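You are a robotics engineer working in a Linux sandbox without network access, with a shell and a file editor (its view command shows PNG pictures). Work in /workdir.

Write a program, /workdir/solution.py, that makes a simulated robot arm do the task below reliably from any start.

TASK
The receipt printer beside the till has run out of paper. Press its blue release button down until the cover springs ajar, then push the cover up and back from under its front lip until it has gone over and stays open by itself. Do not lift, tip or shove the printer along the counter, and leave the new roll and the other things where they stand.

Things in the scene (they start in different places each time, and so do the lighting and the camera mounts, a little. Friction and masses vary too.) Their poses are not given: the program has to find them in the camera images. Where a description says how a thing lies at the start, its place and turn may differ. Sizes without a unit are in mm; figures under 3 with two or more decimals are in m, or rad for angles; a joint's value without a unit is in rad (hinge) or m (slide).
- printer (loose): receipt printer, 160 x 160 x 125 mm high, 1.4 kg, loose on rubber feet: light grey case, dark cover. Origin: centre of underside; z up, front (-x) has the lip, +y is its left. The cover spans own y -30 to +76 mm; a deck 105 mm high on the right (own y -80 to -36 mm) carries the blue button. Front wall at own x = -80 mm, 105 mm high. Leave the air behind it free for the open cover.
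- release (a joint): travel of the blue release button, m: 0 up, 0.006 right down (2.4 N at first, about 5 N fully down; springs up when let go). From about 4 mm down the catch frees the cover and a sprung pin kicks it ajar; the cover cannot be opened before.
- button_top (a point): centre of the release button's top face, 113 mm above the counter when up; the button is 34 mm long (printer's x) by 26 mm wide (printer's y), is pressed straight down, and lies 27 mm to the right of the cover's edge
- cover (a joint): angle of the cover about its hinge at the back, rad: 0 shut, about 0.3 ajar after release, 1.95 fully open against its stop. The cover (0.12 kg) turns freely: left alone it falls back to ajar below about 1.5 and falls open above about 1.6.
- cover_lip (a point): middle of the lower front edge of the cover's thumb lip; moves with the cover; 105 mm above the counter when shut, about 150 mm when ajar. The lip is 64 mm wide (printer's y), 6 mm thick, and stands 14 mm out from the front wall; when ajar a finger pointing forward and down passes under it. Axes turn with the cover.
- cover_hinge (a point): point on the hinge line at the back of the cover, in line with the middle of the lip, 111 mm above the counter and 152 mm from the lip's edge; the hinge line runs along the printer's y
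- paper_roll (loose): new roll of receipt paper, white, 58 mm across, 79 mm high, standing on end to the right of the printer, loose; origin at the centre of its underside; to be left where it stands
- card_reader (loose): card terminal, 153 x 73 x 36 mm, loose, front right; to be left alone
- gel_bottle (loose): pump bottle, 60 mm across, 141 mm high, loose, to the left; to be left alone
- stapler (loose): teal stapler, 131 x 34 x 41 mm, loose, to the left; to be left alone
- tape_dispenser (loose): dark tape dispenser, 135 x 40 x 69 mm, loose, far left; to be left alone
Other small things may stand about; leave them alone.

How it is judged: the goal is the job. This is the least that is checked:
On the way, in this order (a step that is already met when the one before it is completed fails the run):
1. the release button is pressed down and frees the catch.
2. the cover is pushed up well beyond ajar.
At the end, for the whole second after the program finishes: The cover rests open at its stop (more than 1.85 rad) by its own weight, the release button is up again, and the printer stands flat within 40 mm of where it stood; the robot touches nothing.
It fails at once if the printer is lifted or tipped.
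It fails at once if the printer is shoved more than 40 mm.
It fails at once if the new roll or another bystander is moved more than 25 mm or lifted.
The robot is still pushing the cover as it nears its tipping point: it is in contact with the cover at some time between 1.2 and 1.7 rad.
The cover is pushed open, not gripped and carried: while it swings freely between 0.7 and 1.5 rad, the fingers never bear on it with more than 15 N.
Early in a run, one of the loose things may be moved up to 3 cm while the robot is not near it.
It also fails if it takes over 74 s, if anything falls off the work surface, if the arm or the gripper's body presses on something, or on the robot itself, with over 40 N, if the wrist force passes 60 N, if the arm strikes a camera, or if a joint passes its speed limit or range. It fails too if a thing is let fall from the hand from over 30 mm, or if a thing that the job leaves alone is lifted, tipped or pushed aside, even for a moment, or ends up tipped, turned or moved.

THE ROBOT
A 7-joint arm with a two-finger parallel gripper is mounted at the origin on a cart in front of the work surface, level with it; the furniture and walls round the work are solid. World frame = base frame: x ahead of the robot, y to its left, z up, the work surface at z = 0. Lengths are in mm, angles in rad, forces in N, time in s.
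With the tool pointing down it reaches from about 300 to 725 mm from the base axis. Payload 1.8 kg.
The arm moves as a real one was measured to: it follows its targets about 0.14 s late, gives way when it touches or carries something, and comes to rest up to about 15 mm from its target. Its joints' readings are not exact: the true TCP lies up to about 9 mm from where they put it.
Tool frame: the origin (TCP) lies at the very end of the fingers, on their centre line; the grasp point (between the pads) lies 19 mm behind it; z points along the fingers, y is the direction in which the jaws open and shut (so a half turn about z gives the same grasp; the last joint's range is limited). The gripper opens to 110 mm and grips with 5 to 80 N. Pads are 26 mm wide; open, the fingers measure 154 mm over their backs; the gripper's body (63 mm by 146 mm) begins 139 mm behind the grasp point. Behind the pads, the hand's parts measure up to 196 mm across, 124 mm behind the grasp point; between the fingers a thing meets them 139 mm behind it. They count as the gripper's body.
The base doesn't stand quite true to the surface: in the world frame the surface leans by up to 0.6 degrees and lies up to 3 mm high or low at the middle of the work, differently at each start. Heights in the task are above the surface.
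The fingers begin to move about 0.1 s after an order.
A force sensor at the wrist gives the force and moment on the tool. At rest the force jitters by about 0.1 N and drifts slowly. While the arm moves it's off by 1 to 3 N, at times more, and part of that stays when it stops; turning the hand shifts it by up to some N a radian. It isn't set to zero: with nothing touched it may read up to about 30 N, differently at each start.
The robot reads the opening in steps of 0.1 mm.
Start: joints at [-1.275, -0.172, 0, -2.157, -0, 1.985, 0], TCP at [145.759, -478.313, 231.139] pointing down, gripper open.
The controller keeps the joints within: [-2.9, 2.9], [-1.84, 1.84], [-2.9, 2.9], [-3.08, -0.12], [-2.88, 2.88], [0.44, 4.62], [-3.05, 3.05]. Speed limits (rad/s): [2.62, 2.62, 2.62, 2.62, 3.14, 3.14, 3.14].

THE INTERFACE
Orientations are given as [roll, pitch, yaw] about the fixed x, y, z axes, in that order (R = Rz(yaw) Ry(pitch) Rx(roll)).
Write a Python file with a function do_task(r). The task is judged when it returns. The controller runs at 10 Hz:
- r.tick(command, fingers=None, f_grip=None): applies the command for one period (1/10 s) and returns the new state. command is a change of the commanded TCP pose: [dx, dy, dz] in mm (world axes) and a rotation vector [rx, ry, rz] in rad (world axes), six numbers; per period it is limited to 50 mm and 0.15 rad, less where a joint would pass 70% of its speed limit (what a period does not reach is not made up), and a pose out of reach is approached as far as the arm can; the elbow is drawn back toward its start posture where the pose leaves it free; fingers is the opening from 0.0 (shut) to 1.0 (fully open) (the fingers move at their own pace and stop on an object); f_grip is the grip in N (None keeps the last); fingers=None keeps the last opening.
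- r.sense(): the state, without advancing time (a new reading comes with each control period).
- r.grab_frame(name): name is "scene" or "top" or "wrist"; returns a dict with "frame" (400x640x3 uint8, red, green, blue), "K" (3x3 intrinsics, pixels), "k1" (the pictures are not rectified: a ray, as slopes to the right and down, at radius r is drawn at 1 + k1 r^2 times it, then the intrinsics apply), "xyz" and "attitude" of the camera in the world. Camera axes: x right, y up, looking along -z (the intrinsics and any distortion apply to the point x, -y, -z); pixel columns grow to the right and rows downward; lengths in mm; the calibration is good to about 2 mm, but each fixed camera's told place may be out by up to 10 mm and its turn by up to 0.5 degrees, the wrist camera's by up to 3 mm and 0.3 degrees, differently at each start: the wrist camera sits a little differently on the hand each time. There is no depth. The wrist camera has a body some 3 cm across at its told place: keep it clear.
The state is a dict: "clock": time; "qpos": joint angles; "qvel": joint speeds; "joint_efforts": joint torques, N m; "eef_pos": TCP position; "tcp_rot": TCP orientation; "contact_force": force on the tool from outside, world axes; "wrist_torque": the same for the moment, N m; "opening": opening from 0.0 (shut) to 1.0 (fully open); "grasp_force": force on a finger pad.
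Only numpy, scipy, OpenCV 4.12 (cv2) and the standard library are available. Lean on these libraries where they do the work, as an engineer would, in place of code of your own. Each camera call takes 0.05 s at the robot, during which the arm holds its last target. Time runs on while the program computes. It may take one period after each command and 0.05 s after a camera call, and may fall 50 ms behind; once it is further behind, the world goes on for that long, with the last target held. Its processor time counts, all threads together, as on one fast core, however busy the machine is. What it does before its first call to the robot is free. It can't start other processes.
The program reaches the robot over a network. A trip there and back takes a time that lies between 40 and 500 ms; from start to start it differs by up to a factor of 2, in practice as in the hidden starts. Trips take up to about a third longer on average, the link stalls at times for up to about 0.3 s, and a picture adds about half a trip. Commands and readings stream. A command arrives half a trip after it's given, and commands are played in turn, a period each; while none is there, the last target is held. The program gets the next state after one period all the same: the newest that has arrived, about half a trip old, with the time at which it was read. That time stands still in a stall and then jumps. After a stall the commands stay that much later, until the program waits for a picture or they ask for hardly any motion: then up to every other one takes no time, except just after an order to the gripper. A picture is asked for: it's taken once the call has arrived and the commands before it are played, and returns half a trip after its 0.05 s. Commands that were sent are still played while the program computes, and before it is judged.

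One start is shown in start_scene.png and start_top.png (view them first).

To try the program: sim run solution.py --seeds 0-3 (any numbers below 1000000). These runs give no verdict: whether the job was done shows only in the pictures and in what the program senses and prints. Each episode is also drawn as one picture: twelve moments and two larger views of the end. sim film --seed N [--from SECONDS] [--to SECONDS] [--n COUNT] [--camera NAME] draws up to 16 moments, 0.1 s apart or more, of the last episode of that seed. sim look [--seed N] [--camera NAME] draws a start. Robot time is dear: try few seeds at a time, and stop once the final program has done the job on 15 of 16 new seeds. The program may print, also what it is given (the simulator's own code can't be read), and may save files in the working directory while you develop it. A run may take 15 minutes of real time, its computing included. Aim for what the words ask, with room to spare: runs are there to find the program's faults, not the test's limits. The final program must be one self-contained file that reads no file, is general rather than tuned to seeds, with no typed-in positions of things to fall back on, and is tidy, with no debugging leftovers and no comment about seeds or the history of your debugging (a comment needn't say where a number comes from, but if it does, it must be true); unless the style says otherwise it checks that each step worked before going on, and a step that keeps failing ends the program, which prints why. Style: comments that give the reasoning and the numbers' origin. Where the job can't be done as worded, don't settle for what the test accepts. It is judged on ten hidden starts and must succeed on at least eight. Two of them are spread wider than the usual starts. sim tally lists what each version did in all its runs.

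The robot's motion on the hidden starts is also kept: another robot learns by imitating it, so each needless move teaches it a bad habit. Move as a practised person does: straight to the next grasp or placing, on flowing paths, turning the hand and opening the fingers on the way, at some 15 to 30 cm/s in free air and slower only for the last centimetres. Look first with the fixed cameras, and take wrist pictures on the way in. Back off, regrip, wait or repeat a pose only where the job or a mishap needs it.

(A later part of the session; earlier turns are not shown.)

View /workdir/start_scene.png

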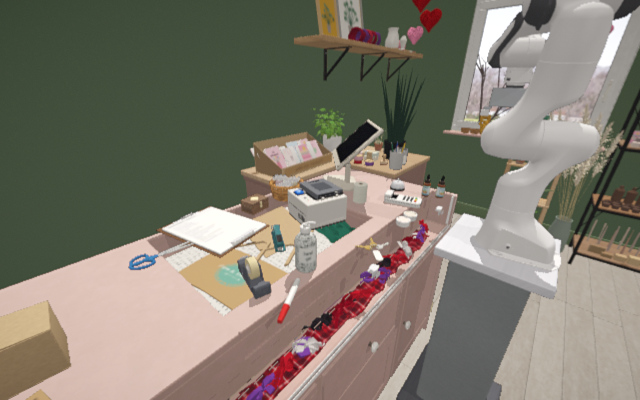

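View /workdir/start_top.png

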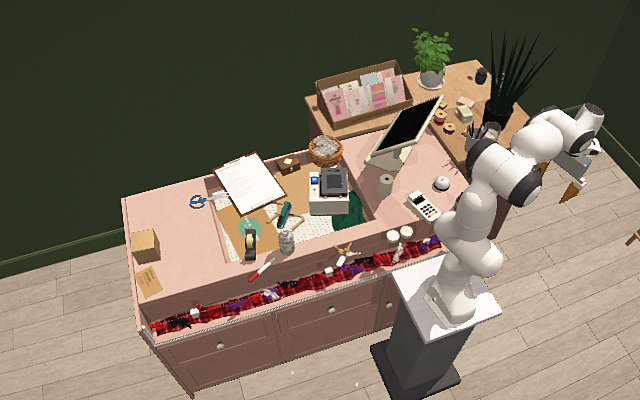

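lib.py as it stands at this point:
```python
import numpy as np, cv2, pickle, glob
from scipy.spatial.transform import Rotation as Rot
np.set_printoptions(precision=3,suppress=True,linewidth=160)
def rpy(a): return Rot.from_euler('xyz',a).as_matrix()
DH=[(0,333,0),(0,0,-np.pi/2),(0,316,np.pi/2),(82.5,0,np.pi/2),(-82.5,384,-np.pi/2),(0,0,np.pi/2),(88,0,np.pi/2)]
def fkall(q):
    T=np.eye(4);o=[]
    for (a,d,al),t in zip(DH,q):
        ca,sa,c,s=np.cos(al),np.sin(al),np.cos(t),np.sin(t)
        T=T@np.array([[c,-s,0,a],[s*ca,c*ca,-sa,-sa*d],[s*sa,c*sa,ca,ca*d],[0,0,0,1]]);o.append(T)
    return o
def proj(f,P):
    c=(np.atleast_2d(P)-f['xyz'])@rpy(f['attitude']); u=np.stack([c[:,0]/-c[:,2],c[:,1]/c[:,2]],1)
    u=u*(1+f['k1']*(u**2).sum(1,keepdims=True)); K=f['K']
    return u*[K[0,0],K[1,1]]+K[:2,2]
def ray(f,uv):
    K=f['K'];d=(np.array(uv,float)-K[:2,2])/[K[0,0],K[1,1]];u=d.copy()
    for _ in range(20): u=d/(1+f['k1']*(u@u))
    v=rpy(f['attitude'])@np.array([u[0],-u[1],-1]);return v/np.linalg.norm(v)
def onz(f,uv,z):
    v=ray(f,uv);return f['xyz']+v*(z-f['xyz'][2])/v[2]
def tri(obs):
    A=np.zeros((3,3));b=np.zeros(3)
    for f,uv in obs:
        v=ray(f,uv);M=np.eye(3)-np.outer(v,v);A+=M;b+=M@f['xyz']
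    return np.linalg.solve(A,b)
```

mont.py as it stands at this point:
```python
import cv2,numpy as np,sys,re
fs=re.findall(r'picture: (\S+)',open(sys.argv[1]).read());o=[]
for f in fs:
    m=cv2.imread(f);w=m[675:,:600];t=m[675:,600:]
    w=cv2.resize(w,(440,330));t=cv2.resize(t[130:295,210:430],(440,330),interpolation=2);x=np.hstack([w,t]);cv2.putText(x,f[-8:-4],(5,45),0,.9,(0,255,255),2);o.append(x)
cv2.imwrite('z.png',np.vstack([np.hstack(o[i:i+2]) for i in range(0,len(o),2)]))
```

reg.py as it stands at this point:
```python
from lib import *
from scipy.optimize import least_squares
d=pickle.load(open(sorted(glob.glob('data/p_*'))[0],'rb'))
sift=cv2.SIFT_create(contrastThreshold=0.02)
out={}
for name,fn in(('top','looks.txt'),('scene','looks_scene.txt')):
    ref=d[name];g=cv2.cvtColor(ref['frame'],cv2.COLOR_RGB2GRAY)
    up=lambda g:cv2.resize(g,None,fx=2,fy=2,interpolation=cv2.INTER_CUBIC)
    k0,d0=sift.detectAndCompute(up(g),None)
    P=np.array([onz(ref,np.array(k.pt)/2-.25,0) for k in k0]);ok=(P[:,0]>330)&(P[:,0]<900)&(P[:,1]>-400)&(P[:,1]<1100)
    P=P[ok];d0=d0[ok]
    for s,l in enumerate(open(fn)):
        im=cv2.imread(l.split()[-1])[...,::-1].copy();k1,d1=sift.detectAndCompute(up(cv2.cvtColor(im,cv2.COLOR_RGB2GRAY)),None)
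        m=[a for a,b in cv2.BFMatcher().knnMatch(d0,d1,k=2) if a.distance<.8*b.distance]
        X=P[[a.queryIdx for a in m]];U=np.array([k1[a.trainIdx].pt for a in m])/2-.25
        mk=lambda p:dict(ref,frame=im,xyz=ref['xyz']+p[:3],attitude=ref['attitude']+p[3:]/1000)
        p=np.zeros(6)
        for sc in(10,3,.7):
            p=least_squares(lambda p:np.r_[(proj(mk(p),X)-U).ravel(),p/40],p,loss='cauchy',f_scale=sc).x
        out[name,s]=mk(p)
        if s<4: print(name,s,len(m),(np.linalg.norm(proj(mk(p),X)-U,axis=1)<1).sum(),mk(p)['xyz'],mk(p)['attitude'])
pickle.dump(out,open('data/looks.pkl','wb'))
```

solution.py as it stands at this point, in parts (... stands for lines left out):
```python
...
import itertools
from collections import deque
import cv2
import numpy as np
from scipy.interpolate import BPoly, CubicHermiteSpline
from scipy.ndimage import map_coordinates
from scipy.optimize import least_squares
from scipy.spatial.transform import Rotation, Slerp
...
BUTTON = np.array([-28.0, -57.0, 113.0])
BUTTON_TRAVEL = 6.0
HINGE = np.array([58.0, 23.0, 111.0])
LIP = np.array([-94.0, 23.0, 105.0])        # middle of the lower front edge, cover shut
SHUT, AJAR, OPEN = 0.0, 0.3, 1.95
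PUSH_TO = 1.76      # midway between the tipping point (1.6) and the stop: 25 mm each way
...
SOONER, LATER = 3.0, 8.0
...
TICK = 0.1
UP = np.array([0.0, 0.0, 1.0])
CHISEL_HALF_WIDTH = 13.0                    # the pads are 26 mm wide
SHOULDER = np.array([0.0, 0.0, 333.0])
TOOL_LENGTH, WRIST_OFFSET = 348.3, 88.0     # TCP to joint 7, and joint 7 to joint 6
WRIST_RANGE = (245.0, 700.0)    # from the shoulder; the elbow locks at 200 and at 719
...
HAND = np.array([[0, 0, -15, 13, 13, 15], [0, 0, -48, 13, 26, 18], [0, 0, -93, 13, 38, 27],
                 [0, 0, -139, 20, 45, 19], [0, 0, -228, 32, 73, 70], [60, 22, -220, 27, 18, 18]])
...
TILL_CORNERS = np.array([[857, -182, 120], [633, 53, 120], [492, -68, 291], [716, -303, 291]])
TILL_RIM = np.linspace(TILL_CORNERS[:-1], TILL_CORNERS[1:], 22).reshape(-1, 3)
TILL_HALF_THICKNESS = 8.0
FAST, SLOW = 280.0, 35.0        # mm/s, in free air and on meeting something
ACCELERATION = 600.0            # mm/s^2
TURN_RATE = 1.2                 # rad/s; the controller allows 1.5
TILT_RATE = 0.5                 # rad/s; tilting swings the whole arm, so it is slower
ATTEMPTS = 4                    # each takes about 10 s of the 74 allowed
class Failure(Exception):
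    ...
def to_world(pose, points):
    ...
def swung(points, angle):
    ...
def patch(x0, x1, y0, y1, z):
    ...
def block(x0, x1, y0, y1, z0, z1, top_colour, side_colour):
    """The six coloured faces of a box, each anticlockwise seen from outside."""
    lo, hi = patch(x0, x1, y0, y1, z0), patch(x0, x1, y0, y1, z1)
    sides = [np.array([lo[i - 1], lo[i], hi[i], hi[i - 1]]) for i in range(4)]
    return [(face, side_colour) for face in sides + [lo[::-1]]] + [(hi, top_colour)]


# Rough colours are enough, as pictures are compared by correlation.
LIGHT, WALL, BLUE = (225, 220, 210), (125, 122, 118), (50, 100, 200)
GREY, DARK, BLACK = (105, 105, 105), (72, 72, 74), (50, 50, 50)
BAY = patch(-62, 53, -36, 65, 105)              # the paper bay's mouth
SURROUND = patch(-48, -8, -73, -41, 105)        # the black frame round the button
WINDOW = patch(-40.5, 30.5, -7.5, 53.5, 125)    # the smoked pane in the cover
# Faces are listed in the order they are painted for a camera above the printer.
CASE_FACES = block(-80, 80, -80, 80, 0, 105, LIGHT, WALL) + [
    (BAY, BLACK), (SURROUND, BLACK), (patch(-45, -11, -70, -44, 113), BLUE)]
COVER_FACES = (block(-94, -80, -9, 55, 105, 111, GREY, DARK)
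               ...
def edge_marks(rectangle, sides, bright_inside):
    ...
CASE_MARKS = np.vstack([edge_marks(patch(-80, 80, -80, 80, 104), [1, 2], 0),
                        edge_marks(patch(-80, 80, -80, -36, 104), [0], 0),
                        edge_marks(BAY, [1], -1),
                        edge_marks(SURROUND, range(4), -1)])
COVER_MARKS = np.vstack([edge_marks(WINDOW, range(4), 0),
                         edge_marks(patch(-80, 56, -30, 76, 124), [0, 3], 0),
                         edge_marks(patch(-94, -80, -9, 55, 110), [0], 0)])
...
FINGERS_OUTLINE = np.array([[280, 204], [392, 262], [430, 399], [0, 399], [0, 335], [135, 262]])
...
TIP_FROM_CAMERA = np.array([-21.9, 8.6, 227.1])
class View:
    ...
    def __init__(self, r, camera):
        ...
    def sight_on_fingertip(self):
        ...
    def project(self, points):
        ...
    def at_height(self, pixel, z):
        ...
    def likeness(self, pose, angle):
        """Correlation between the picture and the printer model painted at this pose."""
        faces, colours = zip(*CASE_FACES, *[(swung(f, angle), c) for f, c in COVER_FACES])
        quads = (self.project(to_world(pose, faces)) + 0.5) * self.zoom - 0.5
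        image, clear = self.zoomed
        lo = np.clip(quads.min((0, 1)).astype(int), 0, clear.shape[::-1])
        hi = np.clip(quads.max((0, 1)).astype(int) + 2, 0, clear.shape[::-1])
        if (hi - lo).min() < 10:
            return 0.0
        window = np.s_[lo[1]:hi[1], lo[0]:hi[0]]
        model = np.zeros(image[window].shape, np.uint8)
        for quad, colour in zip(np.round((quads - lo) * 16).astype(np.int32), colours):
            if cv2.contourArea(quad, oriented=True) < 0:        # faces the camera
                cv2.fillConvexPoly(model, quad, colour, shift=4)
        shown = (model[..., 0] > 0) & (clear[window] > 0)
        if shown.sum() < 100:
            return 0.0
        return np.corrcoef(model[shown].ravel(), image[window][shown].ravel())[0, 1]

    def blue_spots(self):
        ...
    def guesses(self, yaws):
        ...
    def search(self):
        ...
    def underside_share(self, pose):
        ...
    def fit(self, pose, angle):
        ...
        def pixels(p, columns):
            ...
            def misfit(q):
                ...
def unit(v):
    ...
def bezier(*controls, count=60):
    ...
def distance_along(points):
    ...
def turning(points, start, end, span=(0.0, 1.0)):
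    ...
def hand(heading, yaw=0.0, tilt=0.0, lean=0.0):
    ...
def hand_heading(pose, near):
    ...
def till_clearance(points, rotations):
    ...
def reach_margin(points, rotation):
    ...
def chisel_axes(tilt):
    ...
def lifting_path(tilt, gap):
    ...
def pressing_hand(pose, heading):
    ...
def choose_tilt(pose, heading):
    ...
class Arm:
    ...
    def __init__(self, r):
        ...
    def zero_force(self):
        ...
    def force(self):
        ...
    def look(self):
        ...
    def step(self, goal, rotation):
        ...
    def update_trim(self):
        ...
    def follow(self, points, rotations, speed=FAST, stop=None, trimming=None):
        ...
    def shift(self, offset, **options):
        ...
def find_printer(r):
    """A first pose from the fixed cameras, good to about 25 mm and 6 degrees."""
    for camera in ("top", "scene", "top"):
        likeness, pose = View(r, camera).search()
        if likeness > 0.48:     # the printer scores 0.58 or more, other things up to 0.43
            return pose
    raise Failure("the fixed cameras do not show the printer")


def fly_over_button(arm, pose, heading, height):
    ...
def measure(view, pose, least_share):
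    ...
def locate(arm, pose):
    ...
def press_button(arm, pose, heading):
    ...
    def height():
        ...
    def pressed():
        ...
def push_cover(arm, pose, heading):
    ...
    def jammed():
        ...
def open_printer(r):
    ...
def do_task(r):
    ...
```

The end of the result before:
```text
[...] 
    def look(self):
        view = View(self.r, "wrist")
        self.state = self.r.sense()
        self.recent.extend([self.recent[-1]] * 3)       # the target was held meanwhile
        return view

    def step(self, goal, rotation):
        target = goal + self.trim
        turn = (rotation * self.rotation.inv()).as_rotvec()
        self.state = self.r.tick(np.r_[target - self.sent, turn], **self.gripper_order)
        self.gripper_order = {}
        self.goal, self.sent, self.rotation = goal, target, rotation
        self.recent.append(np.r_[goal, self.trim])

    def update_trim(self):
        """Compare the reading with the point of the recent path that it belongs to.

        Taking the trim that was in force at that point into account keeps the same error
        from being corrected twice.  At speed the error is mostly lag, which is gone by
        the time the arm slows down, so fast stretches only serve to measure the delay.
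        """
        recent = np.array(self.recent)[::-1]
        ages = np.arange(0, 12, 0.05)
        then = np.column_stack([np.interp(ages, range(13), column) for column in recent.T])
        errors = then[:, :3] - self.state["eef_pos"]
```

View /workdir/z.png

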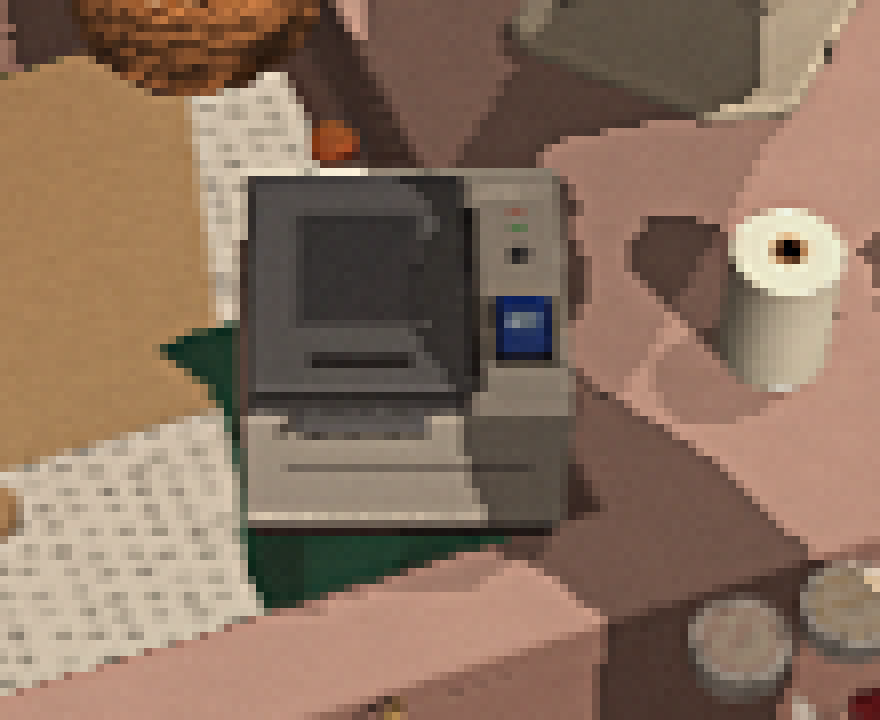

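```bash
cd /workdir && time (for s in $(seq 100 259); do sim look --seed $s --camera top; done > looks2.txt); wc -l looks2.txt; nproc
```

```bash
cd /workdir && ls data | sed 's/_[0-9]*\..*//' | sort | uniq -c; cat mkdev.py
```

```text
160 looks2.txt
4

real	12m36.556s
user	0m6.402s
sys	0m1.390s
```

```text
      1 ex1.pkl
      1 ex2.pkl
      1 l3005.pkl
      1 looks.pkl
      1 looks90.pkl
      3 p
      1 poses.npy
      1 poses2.npy
     13 r
      1 x1005.pkl
# builds dev.py = solution.py plus a logging proxy
import sys
s=open('solution.py').read()
for a,b in zip(sys.argv[1::2],sys.argv[2::2]):
    assert a in s,a; s=s.replace(a,b)
s+='''

import pickle,time,traceback
_task=do_task
LOG=dict(ticks=[],pics=[],calls=[])
def _wrap(n):
    f=globals()[n]
    def g(*a,**k):
        o=f(*a,**k);LOG['calls'].append((n,len(LOG['ticks']),np.copy(a[0]) if n=='choose_tilt' else None,pickle.loads(pickle.dumps(o))));return o
    globals()[n]=g
for _n in ('find_printer','locate','press_button','choose_tilt','measure','push_cover'): _wrap(_n)
_step=Arm.step
def _s(self,g,rot):
    _step(self,g,rot);LOG['ticks'].append((g.copy(),self.trim.copy(),rot.as_rotvec(),self.state))
Arm.step=_s
class _R:
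    def __init__(s,r):s.r=r;s.tick=r.tick;s.sense=r.sense
    def grab_frame(s,n):
        f=s.r.grab_frame(n);LOG['pics'].append(dict(f,n=n,i=len(LOG['ticks']),s=s.r.sense()));return f
def do_task(r):
    try:_task(_R(r))
    except Exception: traceback.print_exc()
    for n,i,a,o in LOG['calls']:
        if n=='choose_tilt':print(n,i,np.degrees(o[0]).round(),o[1],'lean',np.degrees(np.arcsin(to_world([0,0,0,-a[3]],o[2].apply([0,0,1]))[1])).round())
        elif n!='measure':print(n,i,np.round(np.hstack(o),2).tolist() if isinstance(o,(tuple,np.ndarray)) else o)
    fn='/workdir/data/r_%d.pkl'%(time.time_ns()//1000%10**10);pickle.dump(LOG,open(fn,'wb'));print(fn)
'''
open('dev.py','w').write(s)
```

```bash
cd /workdir && sed -e "s/(('top','looks.txt'),('scene','looks_scene.txt'))/(('top','looks2.txt'),)/; s#data/looks.pkl#data/looks2.pkl#" reg.py > reg3.py && python3 reg3.py && cat > t13.py <<'E'
from lib import *
import solution as S
class R:
    def __init__(s,f):s.f=f
    def grab_frame(s,n):return s.f
L=pickle.load(open('data/looks.pkl','rb'));L2=pickle.load(open('data/looks2.pkl','rb'))
F=[L['top',s] for s in range(90)]+[L2['top',s] for s in range(160)]+[pickle.load(open(sorted(glob.glob('data/p_*'))[-1],'rb'))['top']]
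pickle.dump(F,open('data/tops.pkl','wb'))
o=[]
for f in F:
    sc,p=S.View(R(f),'top').search();o.append(np.r_[sc,p if p is not None else np.zeros(4)])
o=np.array(o);np.save('data/tops_old.npy',o)
i=np.argsort(o[:,0])[:12];print(np.c_[i,o[i]]);print(o.min(0),o.max(0),np.sort(np.degrees((o[:,4]+np.pi)%(2*np.pi)-np.pi))[[0,1,2,-3,-2,-1]])
E
python3 t13.py
```

```text
top 0 285 132 [-628.387  713.318 1591.805] [ 0.671 -0.    -1.917]
top 1 295 151 [-621.45   722.405 1598.341] [ 0.664 -0.011 -1.902]
top 2 259 123 [-603.766  708.822 1582.998] [ 0.653  0.02  -1.919]
top 3 277 135 [-619.325  706.461 1583.23 ] [ 0.672 -0.001 -1.903]
[[250.      0.443 480.739 192.494   0.      5.969]
 [144.      0.47  541.39  167.565  -0.      0.942]
 [195.      0.484 503.452 183.38    0.      1.257]
 [136.      0.518 510.415 142.422   0.      0.   ]
 [224.      0.557 480.602 148.15    0.      1.257]
 [107.      0.561 476.535 357.893   0.      1.676]
 [141.      0.578 482.092 256.362   0.      4.294]
 [ 46.      0.587 556.002 187.085  -0.      1.676]
 [ 95.      0.594 577.102 271.445   0.      1.466]
 [248.      0.598 566.011 292.57    0.      5.76 ]
 [226.      0.606 495.716 314.502   0.      0.419]
 [125.      0.612 510.653 257.114   0.      0.628]]
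[  0.443 426.564 100.396  -0.      0.   ] [  0.796 594.211 394.567   0.      6.178] [-174. -174. -174.  168.  174.  174.]
```

```bash
cd /workdir && cat > t14.py <<'E'
from lib import *
import time,types,sys
from multiprocessing import Pool
cv2.setNumThreads(1)
class R:
    def __init__(s,f):s.f=f
    def grab_frame(s,n):return s.f
F=pickle.load(open('data/tops.pkl','rb'));old=np.load('data/tops_old.npy');ref=old[:,1:]
src=open('solution.py').read()
def test(a):
    name,reps=a
    t=src
    for a,b in reps: assert a in t,a;t=t.replace(a,b)
    S=types.ModuleType('s');exec(t,S.__dict__);o=[];t0=time.process_time()
    for s,f in enumerate(F):
        v=S.View(R(f),'top');g=[0];b=[0];c=[0]
        for p in v.guesses(np.radians(np.arange(0,360,6))):
            sc=v.likeness(p,0);bt=np.linalg.norm(S.to_world(p,S.BUTTON)-S.to_world(ref[s],S.BUTTON))
            (c if bt>40 else b if abs((p[3]-ref[s,3]+np.pi)%(2*np.pi)-np.pi)>.4 else g).append(sc)
        o.append((max(g),max(b),max(c)))
    o=np.array(o);m=o[:,0]-o[:,1:].max(1)
    return f"{name} good {np.sort(o[:,0])[[0,1,2,125]]} wrongyaw {np.sort(o[:,1])[[125,-2,-1]]} other {np.sort(o[:,2])[[125,-2,-1]]} margin {np.sort(m)[:4]} {np.argsort(m)[:4]} {(time.process_time()-t0)/len(F):.3f}"
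RET="        return np.corrcoef(model[shown].ravel(), image[window][shown].ravel())[0, 1]"
def hp(k,log=True,off=20):
    return [(RET,f'''        m=shown.astype(np.float32)[...,None];n=cv2.blur(m,({k},{k}))[shown][:,None]
        def d(a):
            a=np.log(a.astype(np.float32)+{off}) if {log} else a.astype(np.float32)
            return (a[shown]-cv2.blur(a*m,({k},{k}))[shown]/n).ravel()
        return np.corrcoef(d(model),d(image[window]))[0,1]''')]
LOG=[(RET,"        return np.corrcoef(np.log(model[shown].ravel()+20.), np.log(image[window][shown].ravel()+20.))[0, 1]")]
W=lambda w:[("(225, 220, 210), (125, 122, 118)",f"(225, 220, 210), ({w},{w-3},{w-7})")]
if __name__=='__main__':
    T=[('base',[]),('log',LOG),('wall170',W(170)),('log+wall170',LOG+W(170)),('hp15',hp(15)),('hp25',hp(25)),('hp41',hp(41)),('hp25+170',hp(25)+W(170))]
    for l in Pool(4).imap(test,T):print(l,flush=True)
E
OMP_NUM_THREADS=1 OPENBLAS_NUM_THREADS=1 python3 t14.py
cat > t15.py <<'E'
from lib import *
import solution as S,sys
F=pickle.load(open('data/tops.pkl','rb'));old=np.load('data/tops_old.npy')
o=[]
for i in np.argsort(old[:,0])[:12]:
    f=F[i];p=old[i,1:];c=proj(f,S.to_world(p,[0,0,80]))[0].astype(int);im=cv2.resize(f['frame'][c[1]-45:c[1]+45,c[0]-45:c[0]+45,::-1],None,fx=3.5,fy=3.5,interpolation=2)
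    for q in (S.patch(-80,80,-80,80,105),S.patch(-94,-80,-9,55,111)):
        cv2.polylines(im,[((proj(f,S.to_world(p,q))-c+45.5)*3.5).astype(np.int32)],True,(0,255,0))
    cv2.putText(im,f"{i} {old[i,0]:.2f}",(3,18),0,.6,(0,255,255),2);o.append(im)
cv2.imwrite('z.png',np.vstack([np.hstack(o[i:i+4]) for i in (0,4,8)]))
E
python3 t15.py
```

View /workdir/z.png

```text
base good [0.443 0.47  0.484 0.712] wrongyaw [0.317 0.483 0.496] other [0.215 0.425 0.428] margin [0.126 0.132 0.168 0.192] [250 224  95 226] 0.161
log good [0.398 0.453 0.469 0.632] wrongyaw [0.281 0.424 0.504] other [0.255 0.442 0.446] margin [0.04  0.069 0.115 0.115] [ 95 226  16 178] 0.170
wall170 good [0.254 0.434 0.44  0.605] wrongyaw [0.304 0.571 0.604] other [0.361 0.518 0.533] margin [-0.08  -0.069 -0.017 -0.015] [226  95 205  16] 0.167
log+wall170 good [0.158 0.315 0.34  0.544] wrongyaw [0.273 0.544 0.597] other [0.361 0.535 0.539] margin [-0.178 -0.177 -0.139 -0.138] [226  95 205 178] 0.199
hp15 good [0.133 0.144 0.148 0.342] wrongyaw [0.121 0.278 0.286] other [0.102 0.167 0.176] margin [-0.079 -0.077 -0.045 -0.029] [ 95 115 187 245] 0.253
hp25 good [0.279 0.28  0.28  0.474] wrongyaw [0.166 0.32  0.343] other [0.143 0.222 0.223] margin [0.005 0.015 0.02  0.05 ] [178  95 115 187] 0.275
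hp41 good [0.353 0.362 0.369 0.543] wrongyaw [0.196 0.318 0.342] other [0.168 0.264 0.266] margin [0.02  0.097 0.098 0.107] [ 95 195 245 178] 0.270
hp25+170 good [0.241 0.246 0.248 0.447] wrongyaw [0.166 0.315 0.346] other [0.143 0.201 0.203] margin [-0.034 -0.022 -0.022  0.013] [178 115  95 187] 0.299
```

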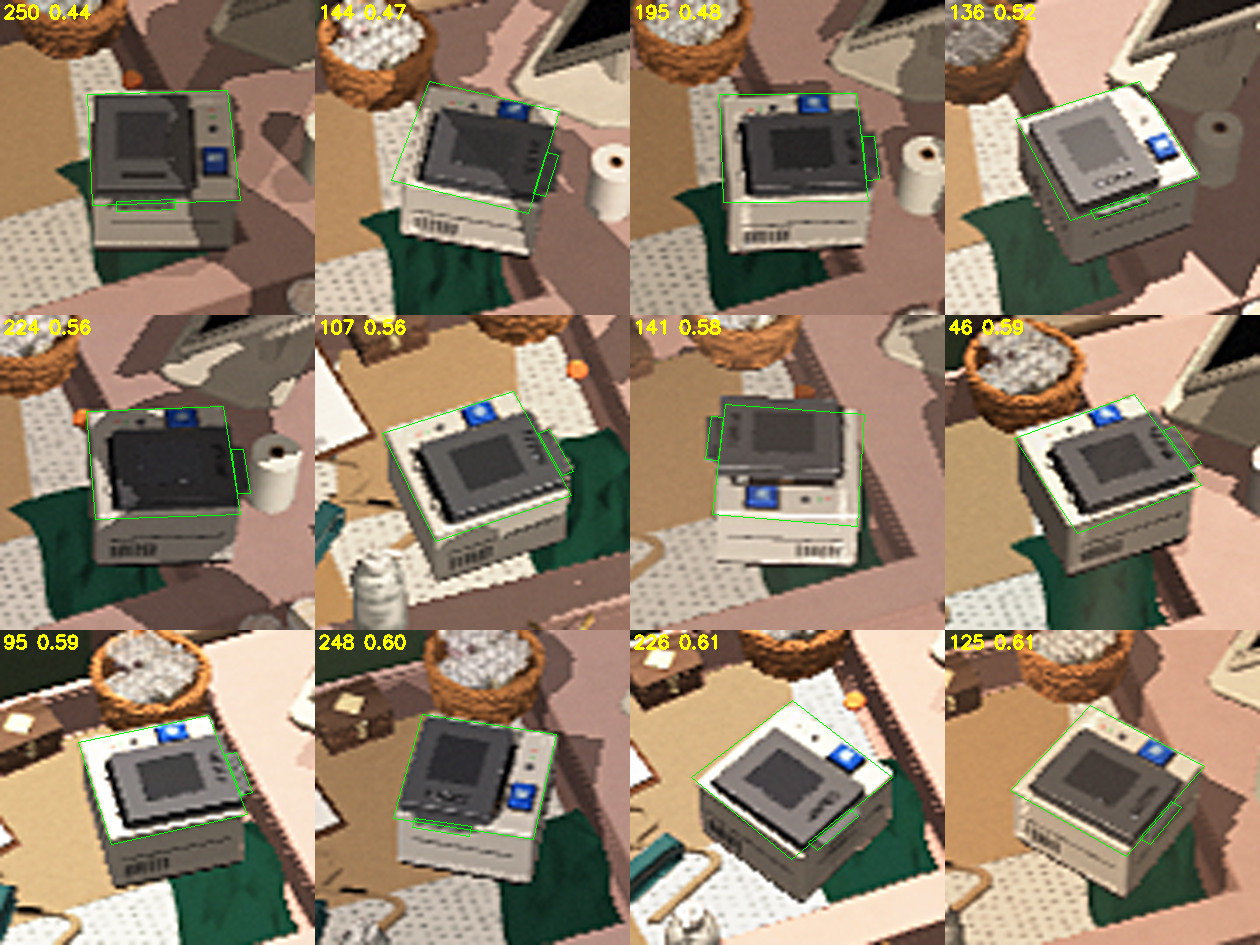

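```bash
cd /workdir && cat > t16.py <<'E'
from t14 import *
def grey(th,form):
    return [(RET,f'''        c=np.corrcoef(model[shown].ravel(), image[window][shown].ravel())[0, 1]
        g=(cv2.cvtColor(image[window],cv2.COLOR_RGB2HSV)[...,1][shown]<{th}).mean()
        return {form}''')]
if __name__=='__main__':
    T=[(f'{th} {fm}',grey(th,fm)) for th in (48,64) for fm in ('g','c*g','(c+g)/2','c*g*g')]
    for l in Pool(4).imap(test,T):print(l,flush=True)
E
OMP_NUM_THREADS=1 OPENBLAS_NUM_THREADS=1 python3 t16.py
cat > t17.py <<'E'
from t14 import *
import solution as S
L=pickle.load(open('data/looks.pkl','rb'))
o=[]
for s in range(90):
    sc,p=S.View(R(L['scene',s]),'scene').search()
    if p is None: o.append((s,0,0,0));continue
    o.append((s,sc,np.linalg.norm(S.to_world(p,S.BUTTON)-S.to_world(ref[s],S.BUTTON)),np.degrees(abs((p[3]-ref[s,3]+np.pi)%(2*np.pi)-np.pi))))
o=np.array(o);ok=(o[:,2]<60)&(o[:,3]<20)&(o[:,1]>0)
print(ok.sum(),np.sort(o[ok,1])[:8]);print(o[~ok])
E
python3 t17.py
```

```text
48 g good [0.034 0.073 0.106 0.607] wrongyaw [0.593 0.887 0.888] other [0.802 0.913 0.913] margin [-0.557 -0.437 -0.433 -0.417] [167 187  79 100] 0.167
48 c*g good [0.025 0.047 0.064 0.418] wrongyaw [0.168 0.396 0.419] other [0.13  0.227 0.227] margin [-0.037 -0.019 -0.009 -0.003] [216  17 125 187] 0.135
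48 (c+g)/2 good [0.359 0.378 0.385 0.652] wrongyaw [0.436 0.664 0.675] other [0.438 0.538 0.54 ] margin [0.021 0.04  0.049 0.049] [167  79 187 250] 0.153
48 c*g*g good [0.001 0.003 0.007 0.25 ] wrongyaw [0.096 0.347 0.364] other [0.084 0.173 0.178] margin [-0.05  -0.038 -0.034 -0.029] [167  71  79 187] 0.158
64 g good [0.478 0.519 0.52  0.896] wrongyaw [0.833 0.927 0.973] other [0.856 0.927 0.933] margin [-0.304 -0.261 -0.237 -0.226] [ 71 187 200 225] 0.182
64 c*g good [0.33  0.344 0.352 0.625] wrongyaw [0.234 0.405 0.425] other [0.153 0.24  0.247] margin [0.145 0.16  0.17  0.176] [250 224 110  90] 0.168
64 (c+g)/2 good [0.576 0.589 0.597 0.798] wrongyaw [0.549 0.674 0.681] other [0.477 0.554 0.556] margin [0.096 0.114 0.116 0.117] [110 224 250  78] 0.183
64 c*g*g good [0.169 0.177 0.178 0.56 ] wrongyaw [0.188 0.362 0.373] other [0.112 0.185 0.195] margin [0.063 0.087 0.089 0.106] [ 71  90 219 187] 0.162
63 [0.318 0.425 0.428 0.435 0.437 0.451 0.467 0.476]
[[ 2.     0.     0.     0.   ]
 [ 6.     0.     0.     0.   ]
 [ 8.     0.     0.     0.   ]
 [10.     0.     0.     0.   ]
 [15.     0.     0.     0.   ]
 [17.     0.     0.     0.   ]
 [19.     0.     0.     0.   ]
 [21.     0.     0.     0.   ]
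 [22.     0.     0.     0.   ]
 [23.     0.     0.     0.   ]
 [32.     0.     0.     0.   ]
 [34.     0.     0.     0.   ]
 [35.     0.     0.     0.   ]
 [36.     0.     0.     0.   ]
 [43.     0.495 14.42  24.   ]
 [47.     0.     0.     0.   ]
 [50.     0.     0.     0.   ]
 [58.     0.     0.     0.   ]
 [59.     0.     0.     0.   ]
 [63.     0.     0.     0.   ]
 [67.     0.     0.     0.   ]
 [74.     0.     0.     0.   ]
 [76.     0.     0.     0.   ]
 [80.     0.     0.     0.   ]
 [82.     0.     0.     0.   ]
 [83.     0.     0.     0.   ]
 [88.     0.     0.     0.   ]]
```

```bash
cd /workdir && sed -i "s/for th in (48,64) for fm in ('g','c\*g','(c+g)\/2','c\*g\*g')/for th in (68,72,80,90) for fm in ('c*g',)/" t16.py && OMP_NUM_THREADS=1 OPENBLAS_NUM_THREADS=1 python3 t16.py
cat > t18.py <<'E'
from t14 import *
import solution as S
o=[]
for i,f in enumerate(F):
    m=cv2.fillConvexPoly(np.zeros((400,640),np.uint8),proj(f,S.to_world(ref[i],S.patch(-60,40,-15,60,125))).astype(np.int32),1)>0
    h=cv2.cvtColor(cv2.blur(f['frame'],(3,3)),cv2.COLOR_RGB2HSV)[m];o.append(np.r_[i,np.median(h,0),np.median(f['frame'][m],0)])
o=np.array(o);print(np.percentile(o[:,2],[0,10,50,75,90,95,100]));print(o[np.argsort(-o[:,2])[:14]]);print(o[np.argsort(-o[:,3])[:5]])
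E
python3 t18.py; cat t10.py t11.py
```

```text
68 c*g good [0.369 0.381 0.394 0.638] wrongyaw [0.241 0.406 0.426] other [0.157 0.247 0.255] margin [0.148 0.162 0.171 0.204] [250 224 110 150] 0.191
72 c*g good [0.398 0.407 0.427 0.645] wrongyaw [0.247 0.407 0.427] other [0.159 0.252 0.26 ] margin [0.15  0.163 0.172 0.206] [250 224 110 150] 0.182
80 c*g good [0.409 0.431 0.442 0.658] wrongyaw [0.258 0.41  0.428] other [0.163 0.26  0.269] margin [0.155 0.157 0.173 0.206] [250 224 110  78] 0.162
90 c*g good [0.417 0.435 0.446 0.668] wrongyaw [0.272 0.43  0.431] other [0.168 0.273 0.278] margin [0.135 0.153 0.175 0.207] [250 224 110  78] 0.184
[ 4.   9.  21.  31.  40.  45.  62.5]
[[ 71.   13.   62.5 120.  115.   99.   86. ]
 [216.   15.   58.5  94.   89.   78.5  68.5]
 [167.   12.   53.  113.  112.   98.   88. ]
 [ 79.   13.   52.   91.   90.   79.   70. ]
 [187.   13.   52.  103.  104.   91.   83. ]
 [210.   11.   51.  117.  112.   97.   89. ]
 [ 17.   13.   50.   85.   82.   73.   66. ]
 [ 41.   11.   50.  120.  115.5 100.5  91. ]
 [125.   13.   50.   85.   82.   72.   66. ]
 [214.   12.   50.  111.  113.5  98.5  90.5]
 [219.   15.   46.   93.   88.5  80.5  72.5]
 [ 90.   12.   46.  133.  134.  119.5 109.5]
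 [173.   11.   45.  104.  100.   89.   82. ]
 [163.   11.   45.  104.   97.   85.   79. ]]
[[136.   11.   26.  142.  137.  127.5 123. ]
 [ 90.   12.   46.  133.  134.  119.5 109.5]
 [ 15.    9.   27.  126.  125.5 116.5 111.5]
 [ 71.   13.   62.5 120.  115.   99.   86. ]
 [ 41.   11.   50.  120.  115.5 100.5  91. ]]
from lib import *
import solution as S,time
class R:
    def __init__(s,f):s.f=f
    def grab_frame(s,n):return s.f
class A:
    state={'opening':0}
    def zero_force(s):pass
for fn in sorted(glob.glob('data/r_*'))+['data/x1005.pkl']:
    L=pickle.load(open(fn,'rb'));pose=L['calls'][0][3];v=S.View(R(L['pics'][1]),'wrist');a=A();a.look=lambda:v
    t=time.process_time();ref,ang=S.locate(a,pose);t=time.process_time()-t
    good=[];bad=[0];worst=0
    for d in range(-21,22,3):
        for g in v.guesses([ref[3]+np.radians(d)]):
            f=max((v.fit(g,x) for x in(0,.18,.3)),key=lambda f:f[2]);e=np.linalg.norm(S.to_world(f[0],S.LIP)[:2]-S.to_world(ref,S.LIP)[:2])
            (good if e<2 else bad).append(f[2])
        o=S.locate(a,ref+[0,0,0,np.radians(d)]);worst=max(worst,99 if o is None else np.linalg.norm(S.to_world(o[0],S.BUTTON)[:2]-S.to_world(ref,S.BUTTON)[:2]))
    print(fn[-8:-4],'coarse yaw err %.1f'%np.degrees(ref[3]-pose[3]),'ang %.2f t %.2f'%(ang,t),'good n %d min %.2f'%(len(good),min(good)),'bad max %.2f'%max(bad),'worst button err %.1f'%worst)
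from lib import *
import solution as S,re
class R:
    def __init__(s,f):s.f=f
    def grab_frame(s,n):return s.f
for fn in sorted(glob.glob('data/r_*')):
    L=pickle.load(open(fn,'rb'));pose=[c[2] for c in L['calls'] if c[0]=='choose_tilt'][-1];v=S.View(R(L['pics'][-1]),'wrist')
    sh=lambda d:np.r_[S.to_world(pose,d),pose[3]]
    o=v.project(S.to_world(pose,S.swung(S.patch(-70,35,-20,66,112),1.95)));m=(cv2.fillConvexPoly(np.zeros_like(v.clear),o.astype(np.int32),1)&v.clear)>0
    h=cv2.cvtColor(cv2.blur(v.image,(3,3)),cv2.COLOR_RGB2HSV)[m]
    print(fn[-8:-4],'open %.2f'%v.underside_share(pose),'px',m.sum(),'S,V 50/90%',np.percentile(h[:,1:],[50,90],axis=0).T.ravel(),'background',np.array([v.underside_share(sh(d)) for d in([0,130,0],[0,-150,0])]).round(2),'other views',np.array([S.View(R(f),'wrist').underside_share(pose) for f in L['pics'][1:-1]]).round(2))
```

```bash
cd /workdir && cp solution.py v15.py && python3 - <<'E'
s=open('solution.py').read()
def rep(a,b):
    global s
    assert s.count(a)==1,a; s=s.replace(a,b)
rep('''        """Correlation between the picture and the printer model painted at this pose."""
''','''        """Correlation between the picture and the printer model painted at this pose.

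        A shadow across the printer can bring it down to what other things reach.  Most of
        those are coloured, so it is weighted by the share of pixels that are grey.
        """
''')
rep('''        return np.corrcoef(model[shown].ravel(), image[window][shown].ravel())[0, 1]
''','''        saturation = cv2.cvtColor(image[window], cv2.COLOR_RGB2HSV)[shown][:, 1]
        grey = np.mean(saturation < 80)     # the warmest light tints the printer to about 65
        return grey * np.corrcoef(model[shown].ravel(), image[window][shown].ravel())[0, 1]
''')
rep("if likeness > 0.48:     # the printer scores 0.58 or more, other things up to 0.43","if likeness > 0.33:     # from above, the printer scores over 0.4, other things to 0.27")
open('solution.py','w').write(s)
E
python3 t17.py | grep -v '0\.     0\.     0\.'; python3 t11.py; python3 mkdev.py; sim run dev.py --seeds 71,146,226 2>&1 | tee run7.txt
```

```text
63 [0.302 0.396 0.42  0.421 0.426 0.432 0.436 0.451]
 [43.     0.491 14.42  24.   ]
4832 open 0.99 px 8536 S,V 50/90% [20. 25. 51. 61.] background [0.53 0.  ] other views [0.   0.01]
6423 open 1.00 px 4546 S,V 50/90% [ 3.  6. 80. 81.] background [0.02 0.46] other views [0.05 0.  ]
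0137 open 1.00 px 1294 S,V 50/90% [ 5. 10. 50. 51.] background [0.28 0.01] other views [0.11 0.  ]
7528 open 1.00 px 1590 S,V 50/90% [ 5. 21. 52. 63.] background [0.16 0.04] other views [0.02 0.   0.   0.02]
4846 open 0.99 px 5509 S,V 50/90% [10. 17. 73. 75.] background [0.   0.47] other views [0.04 0.  ]
4389 open 1.00 px 5829 S,V 50/90% [ 4.  9. 58. 59.] background [0.75 0.  ] other views [0.1 0. ]
6730 open 0.98 px 7403 S,V 50/90% [10. 17. 78. 79.] background [0. 0.] other views [0.   0.04]
6211 open 0.98 px 7319 S,V 50/90% [ 4. 10. 65. 66.] background [0.   0.08] other views [0.01 0.  ]
9909 open 1.00 px 6166 S,V 50/90% [ 6. 12. 47. 48.] background [0.16 0.01] other views [0.   0.01]
8322 open 0.94 px 7317 S,V 50/90% [14. 28. 53. 63.] background [0.02 0.01] other views [0. 0.]
1622 open 1.00 px 8401 S,V 50/90% [10. 16. 51. 80.] background [0. 0.] other views [0.   0.04]
5155 open 1.00 px 5949 S,V 50/90% [ 8. 14. 65. 74.] background [0.28 0.  ] other views [0.02 0.01]
3149 open 0.99 px 11381 S,V 50/90% [10. 13. 78. 79.] background [0.26 0.  ] other views [0.02 0.32 0.32 0.03 0.01]
seed 71: ran (13.91 s, 0.16 s of it while the program computed)
  peaks (forces smoothed over 0.04 s; joint_speed as a share of its limit): {'wrist_N': 15.61, 'joint_speed': 0.52}
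  printed:
    The printer's cover stands open.
    find_printer 0 [477.55, 296.58, 0.0, 3.46]
    locate 37 [497.23, 299.61, -2.63, 3.44, 0.04]
    press_button 59 [498.6, 301.51, 1.52, 3.41]
    choose_tilt 59 10.0 16 lean 0.0
    push_cover 111 True
    /workdir/data/r_5055545114.pkl
seed 146: ran (12.94 s, 0.23 s of it while the program computed)
  peaks (forces smoothed over 0.04 s; joint_speed as a share of its limit): {'wrist_N': 11.97, 'joint_speed': 0.31}
  printed:
    The printer's cover stands open.
    find_printer 0 [534.68, 131.9, 0.0, 0.0]
    locate 28 [533.29, 126.24, 0.32, 0.02, -0.0]
    press_button 48 [531.69, 125.68, 4.49, 0.02]
    choose_tilt 48 35.0 16 lean -24.0
    push_cover 103 True
    /workdir/data/r_5057207087.pkl
seed 226: ran (13.8 s, 0.29 s of it while the program computed)
  peaks (forces smoothed over 0.04 s; joint_speed as a share of its limit): {'wrist_N': 14.44, 'joint_speed': 0.32}
  printed:
    The printer's cover stands open.
    find_printer 0 [592.64, 166.38, 0.0, 4.5]
    locate 35 [577.8, 175.65, -1.32, 4.46, 0.03]
    press_button 54 [578.37, 175.77, 4.72, 4.46]
    choose_tilt 54 35.0 16 lean 24.0
    push_cover 109 True
    /workdir/data/r_5055479020.pkl
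seed 71 drawn, picture: /workdir/pics/film_71_71.png
seed 146 drawn, picture: /workdir/pics/film_71_146.png
seed 226 drawn, picture: /workdir/pics/film_71_226.png
3 run
```

```bash
cd /workdir && python3 t11.py | grep -E '^(5114|7087|9020)'; python3 - <<'E'
from lib import *
import solution as S
class R:
    def __init__(s,f):s.f=f
    def grab_frame(s,n):return s.f
o=[]
for n in ('5055545114','5057207087','5055479020'):
    L=pickle.load(open(f'data/r_{n}.pkl','rb'));pose=[c[2] for c in L['calls'] if c[0]=='choose_tilt'][-1];v=S.View(R(L['pics'][-1]),'wrist')
    im=v.image[...,::-1].copy();cv2.polylines(im,[v.project(S.to_world(pose,S.swung(S.patch(-70,35,-20,66,112),1.95))).astype(np.int32)],True,(0,255,0))
    o.append(np.hstack([L['pics'][1]['frame'][...,::-1],im]))
cv2.imwrite('z.png',np.vstack(o))
E
```

View /workdir/z.png

```text
9020 open 0.93 px 7280 S,V 50/90% [22. 30. 53. 59.] background [0.   0.01] other views [0. 0.]
5114 open 1.00 px 3573 S,V 50/90% [10. 15. 52. 69.] background [0.02 0.03] other views [0.07 0.  ]
7087 open 0.99 px 5848 S,V 50/90% [ 5. 10. 51. 52.] background [0.   0.79] other views [0.02 0.01]
```

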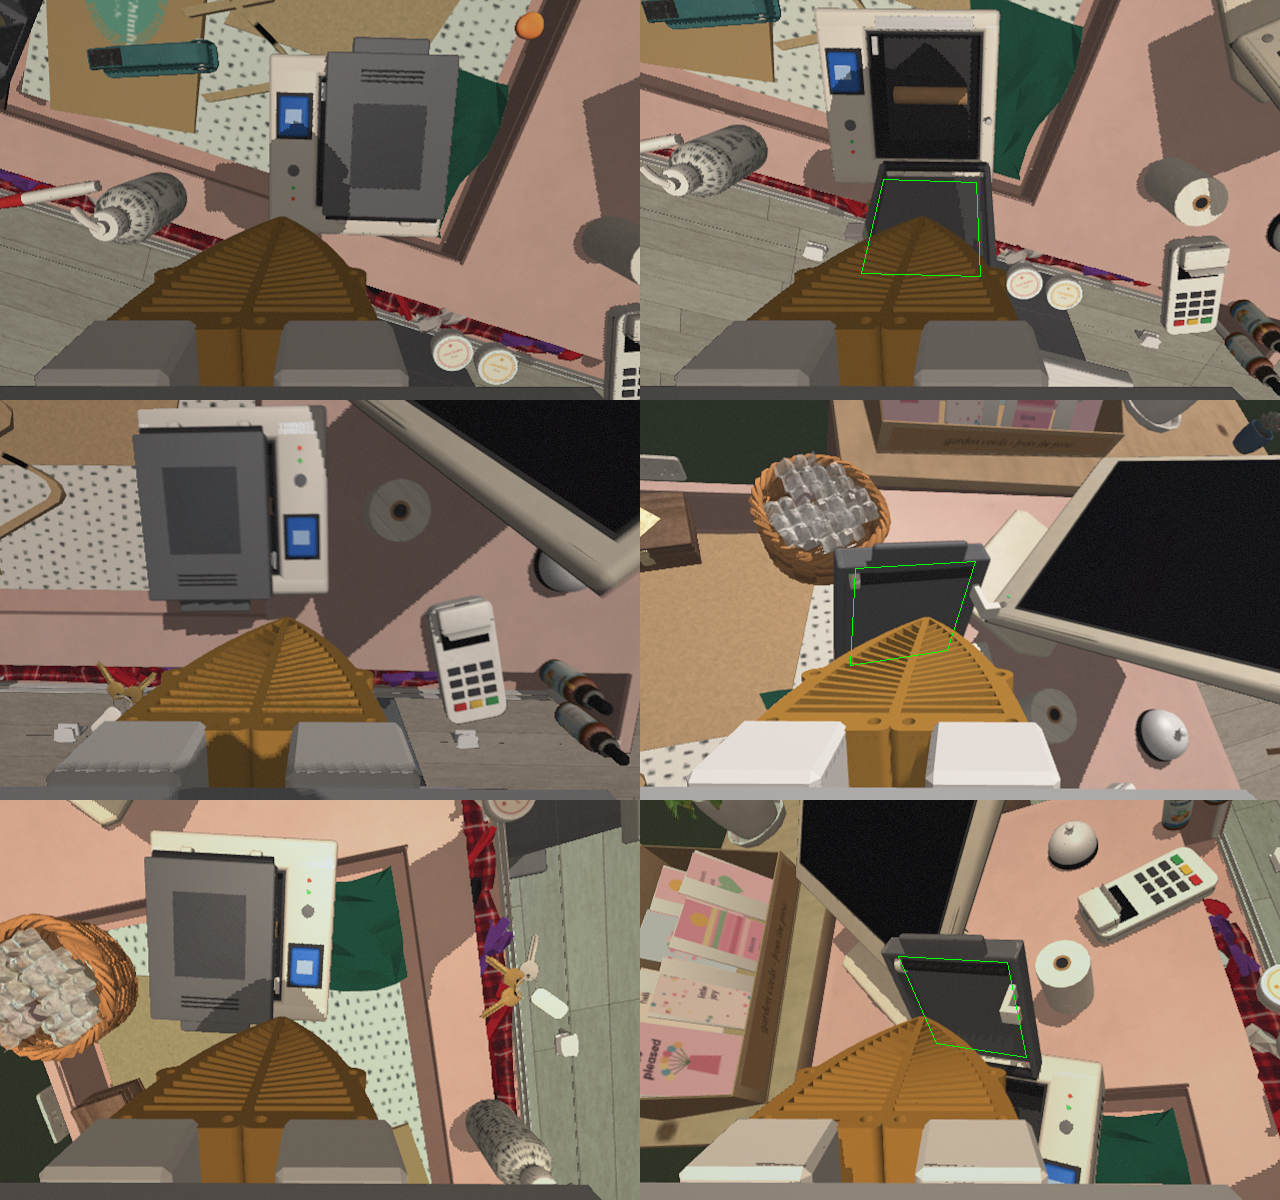

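```bash
cd /workdir && sim run solution.py --seeds 4015,154 2>&1 | tee run8.txt; (grep 'drawn' run6.txt; grep drawn run8.txt | head -1) > o.txt; python3 mont.py o.txt
```

View /workdir/z.png

```text
seed 4015: ran (13.52 s, 0.06 s of it while the program computed)
  peaks (forces smoothed over 0.04 s; joint_speed as a share of its limit): {'wrist_N': 16.63, 'joint_speed': 0.31}
  printed:
    The printer's cover stands open.
seed 154: ran (13.83 s)
  peaks (forces smoothed over 0.04 s; joint_speed as a share of its limit): {'wrist_N': 16.32, 'joint_speed': 0.31}
  printed:
    The printer's cover stands open.
seed 154 drawn, picture: /workdir/pics/film_73_154.png
seed 4015 drawn, picture: /workdir/pics/film_73_4015.png
2 run
```

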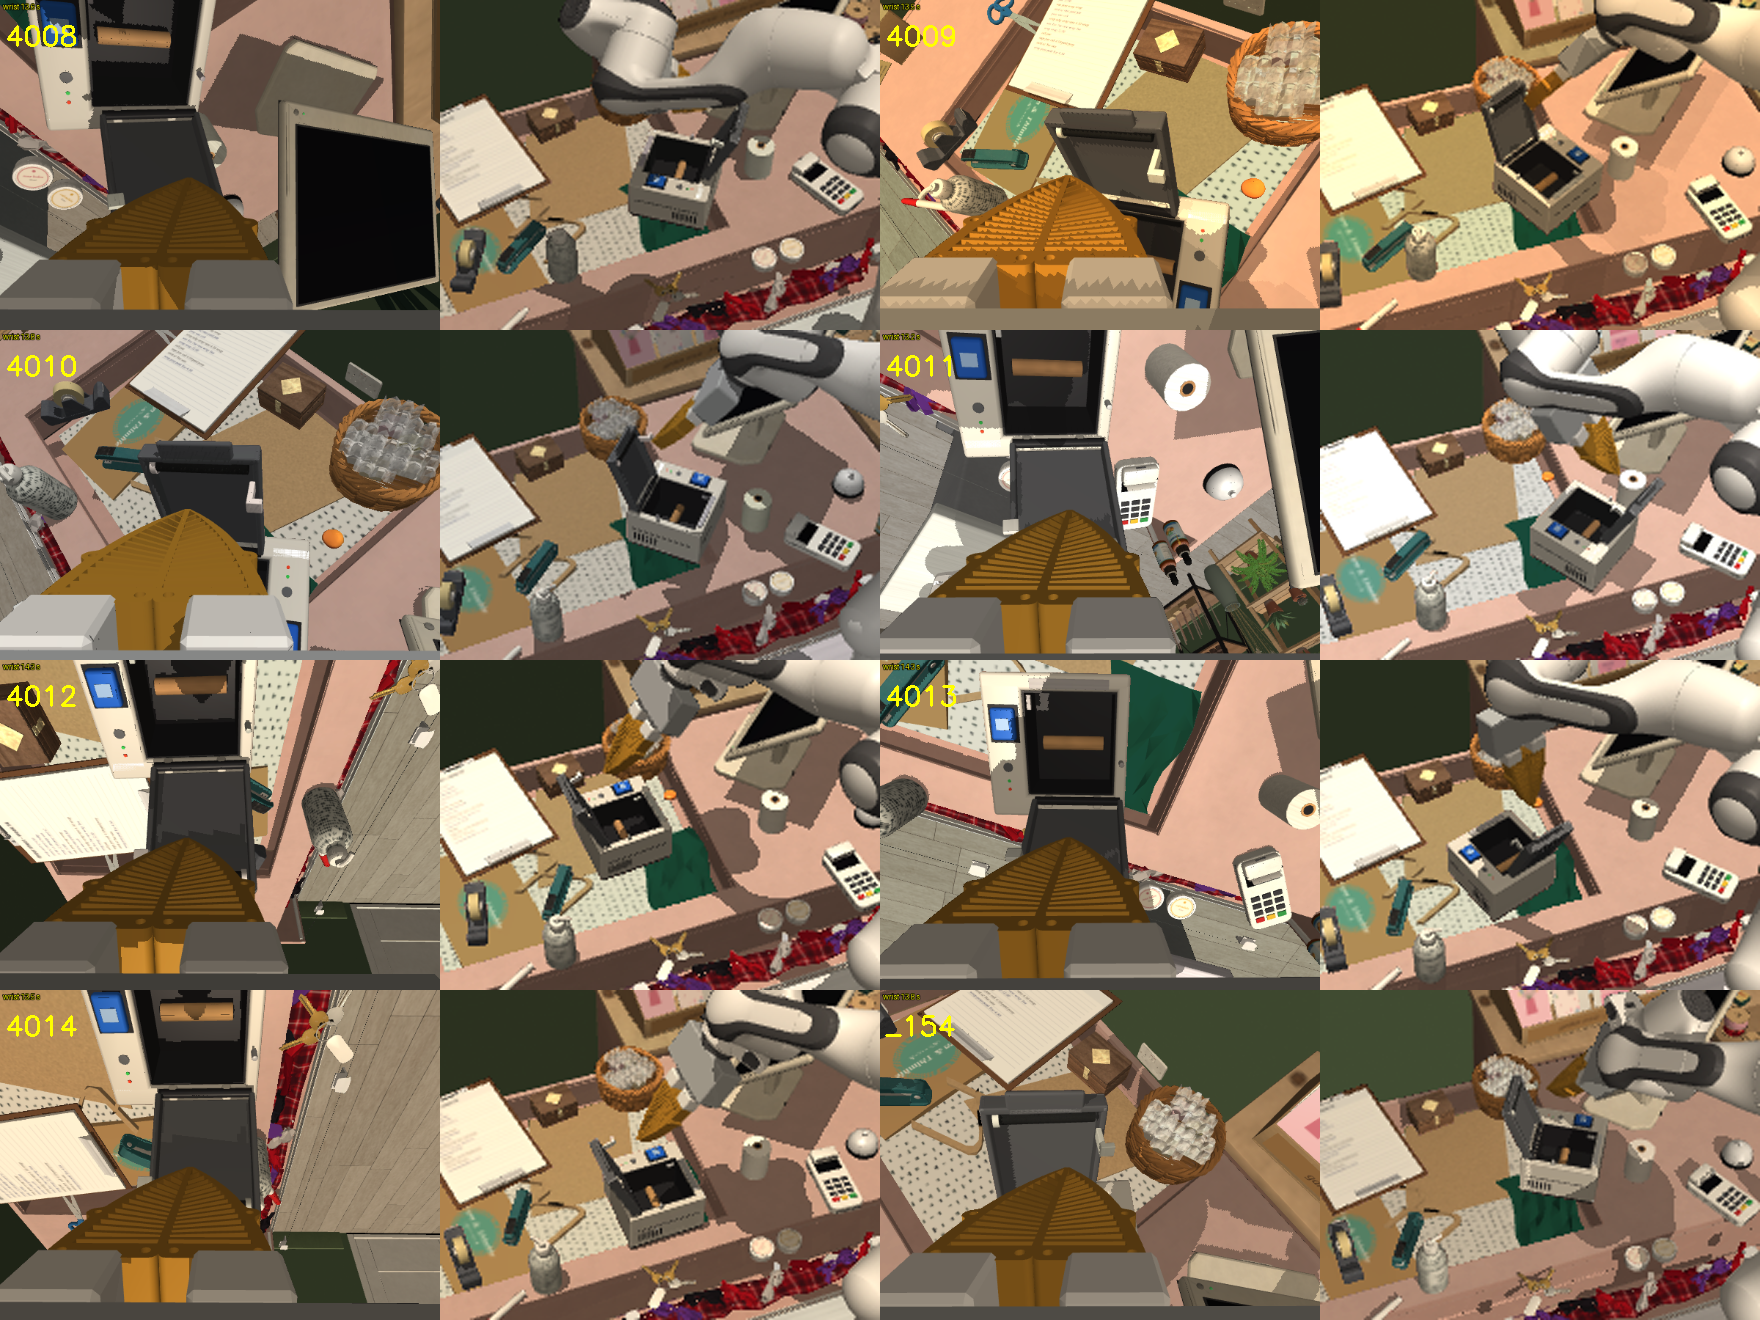

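```bash
cd /workdir && python3 - <<'E'
from t14 import *
import solution as S
o=[]
for i,f in enumerate(F):
    m=cv2.fillConvexPoly(np.zeros((400,640),np.uint8),proj(f,S.to_world(ref[i],S.patch(-70,70,-70,70,110))).astype(np.int32),1)>0
    o.append(np.percentile(cv2.cvtColor(f['frame'],cv2.COLOR_RGB2HSV)[m][:,1],[50,75]))
print(np.max(o,0))
s=open('solution.py').read()
a='''        A shadow across the printer can bring it down to what other things reach.  Most of
        those are coloured, so it is weighted by the share of pixels that are grey.
'''
b='''        A printer half in shadow correlates no better than some other things do.  Those
        are mostly coloured, so the result is weighted by the share of grey pixels.
'''
assert a in s; open('solution.py','w').write(s.replace(a,b))
E
awk 'length>100' solution.py; python3 -m pyflakes solution.py 2>/dev/null; grep -n "warmest" solution.py
```

```text
[59. 69.]
202:        grey = np.mean(saturation < 80)     # the warmest light tints the printer to about 65
```

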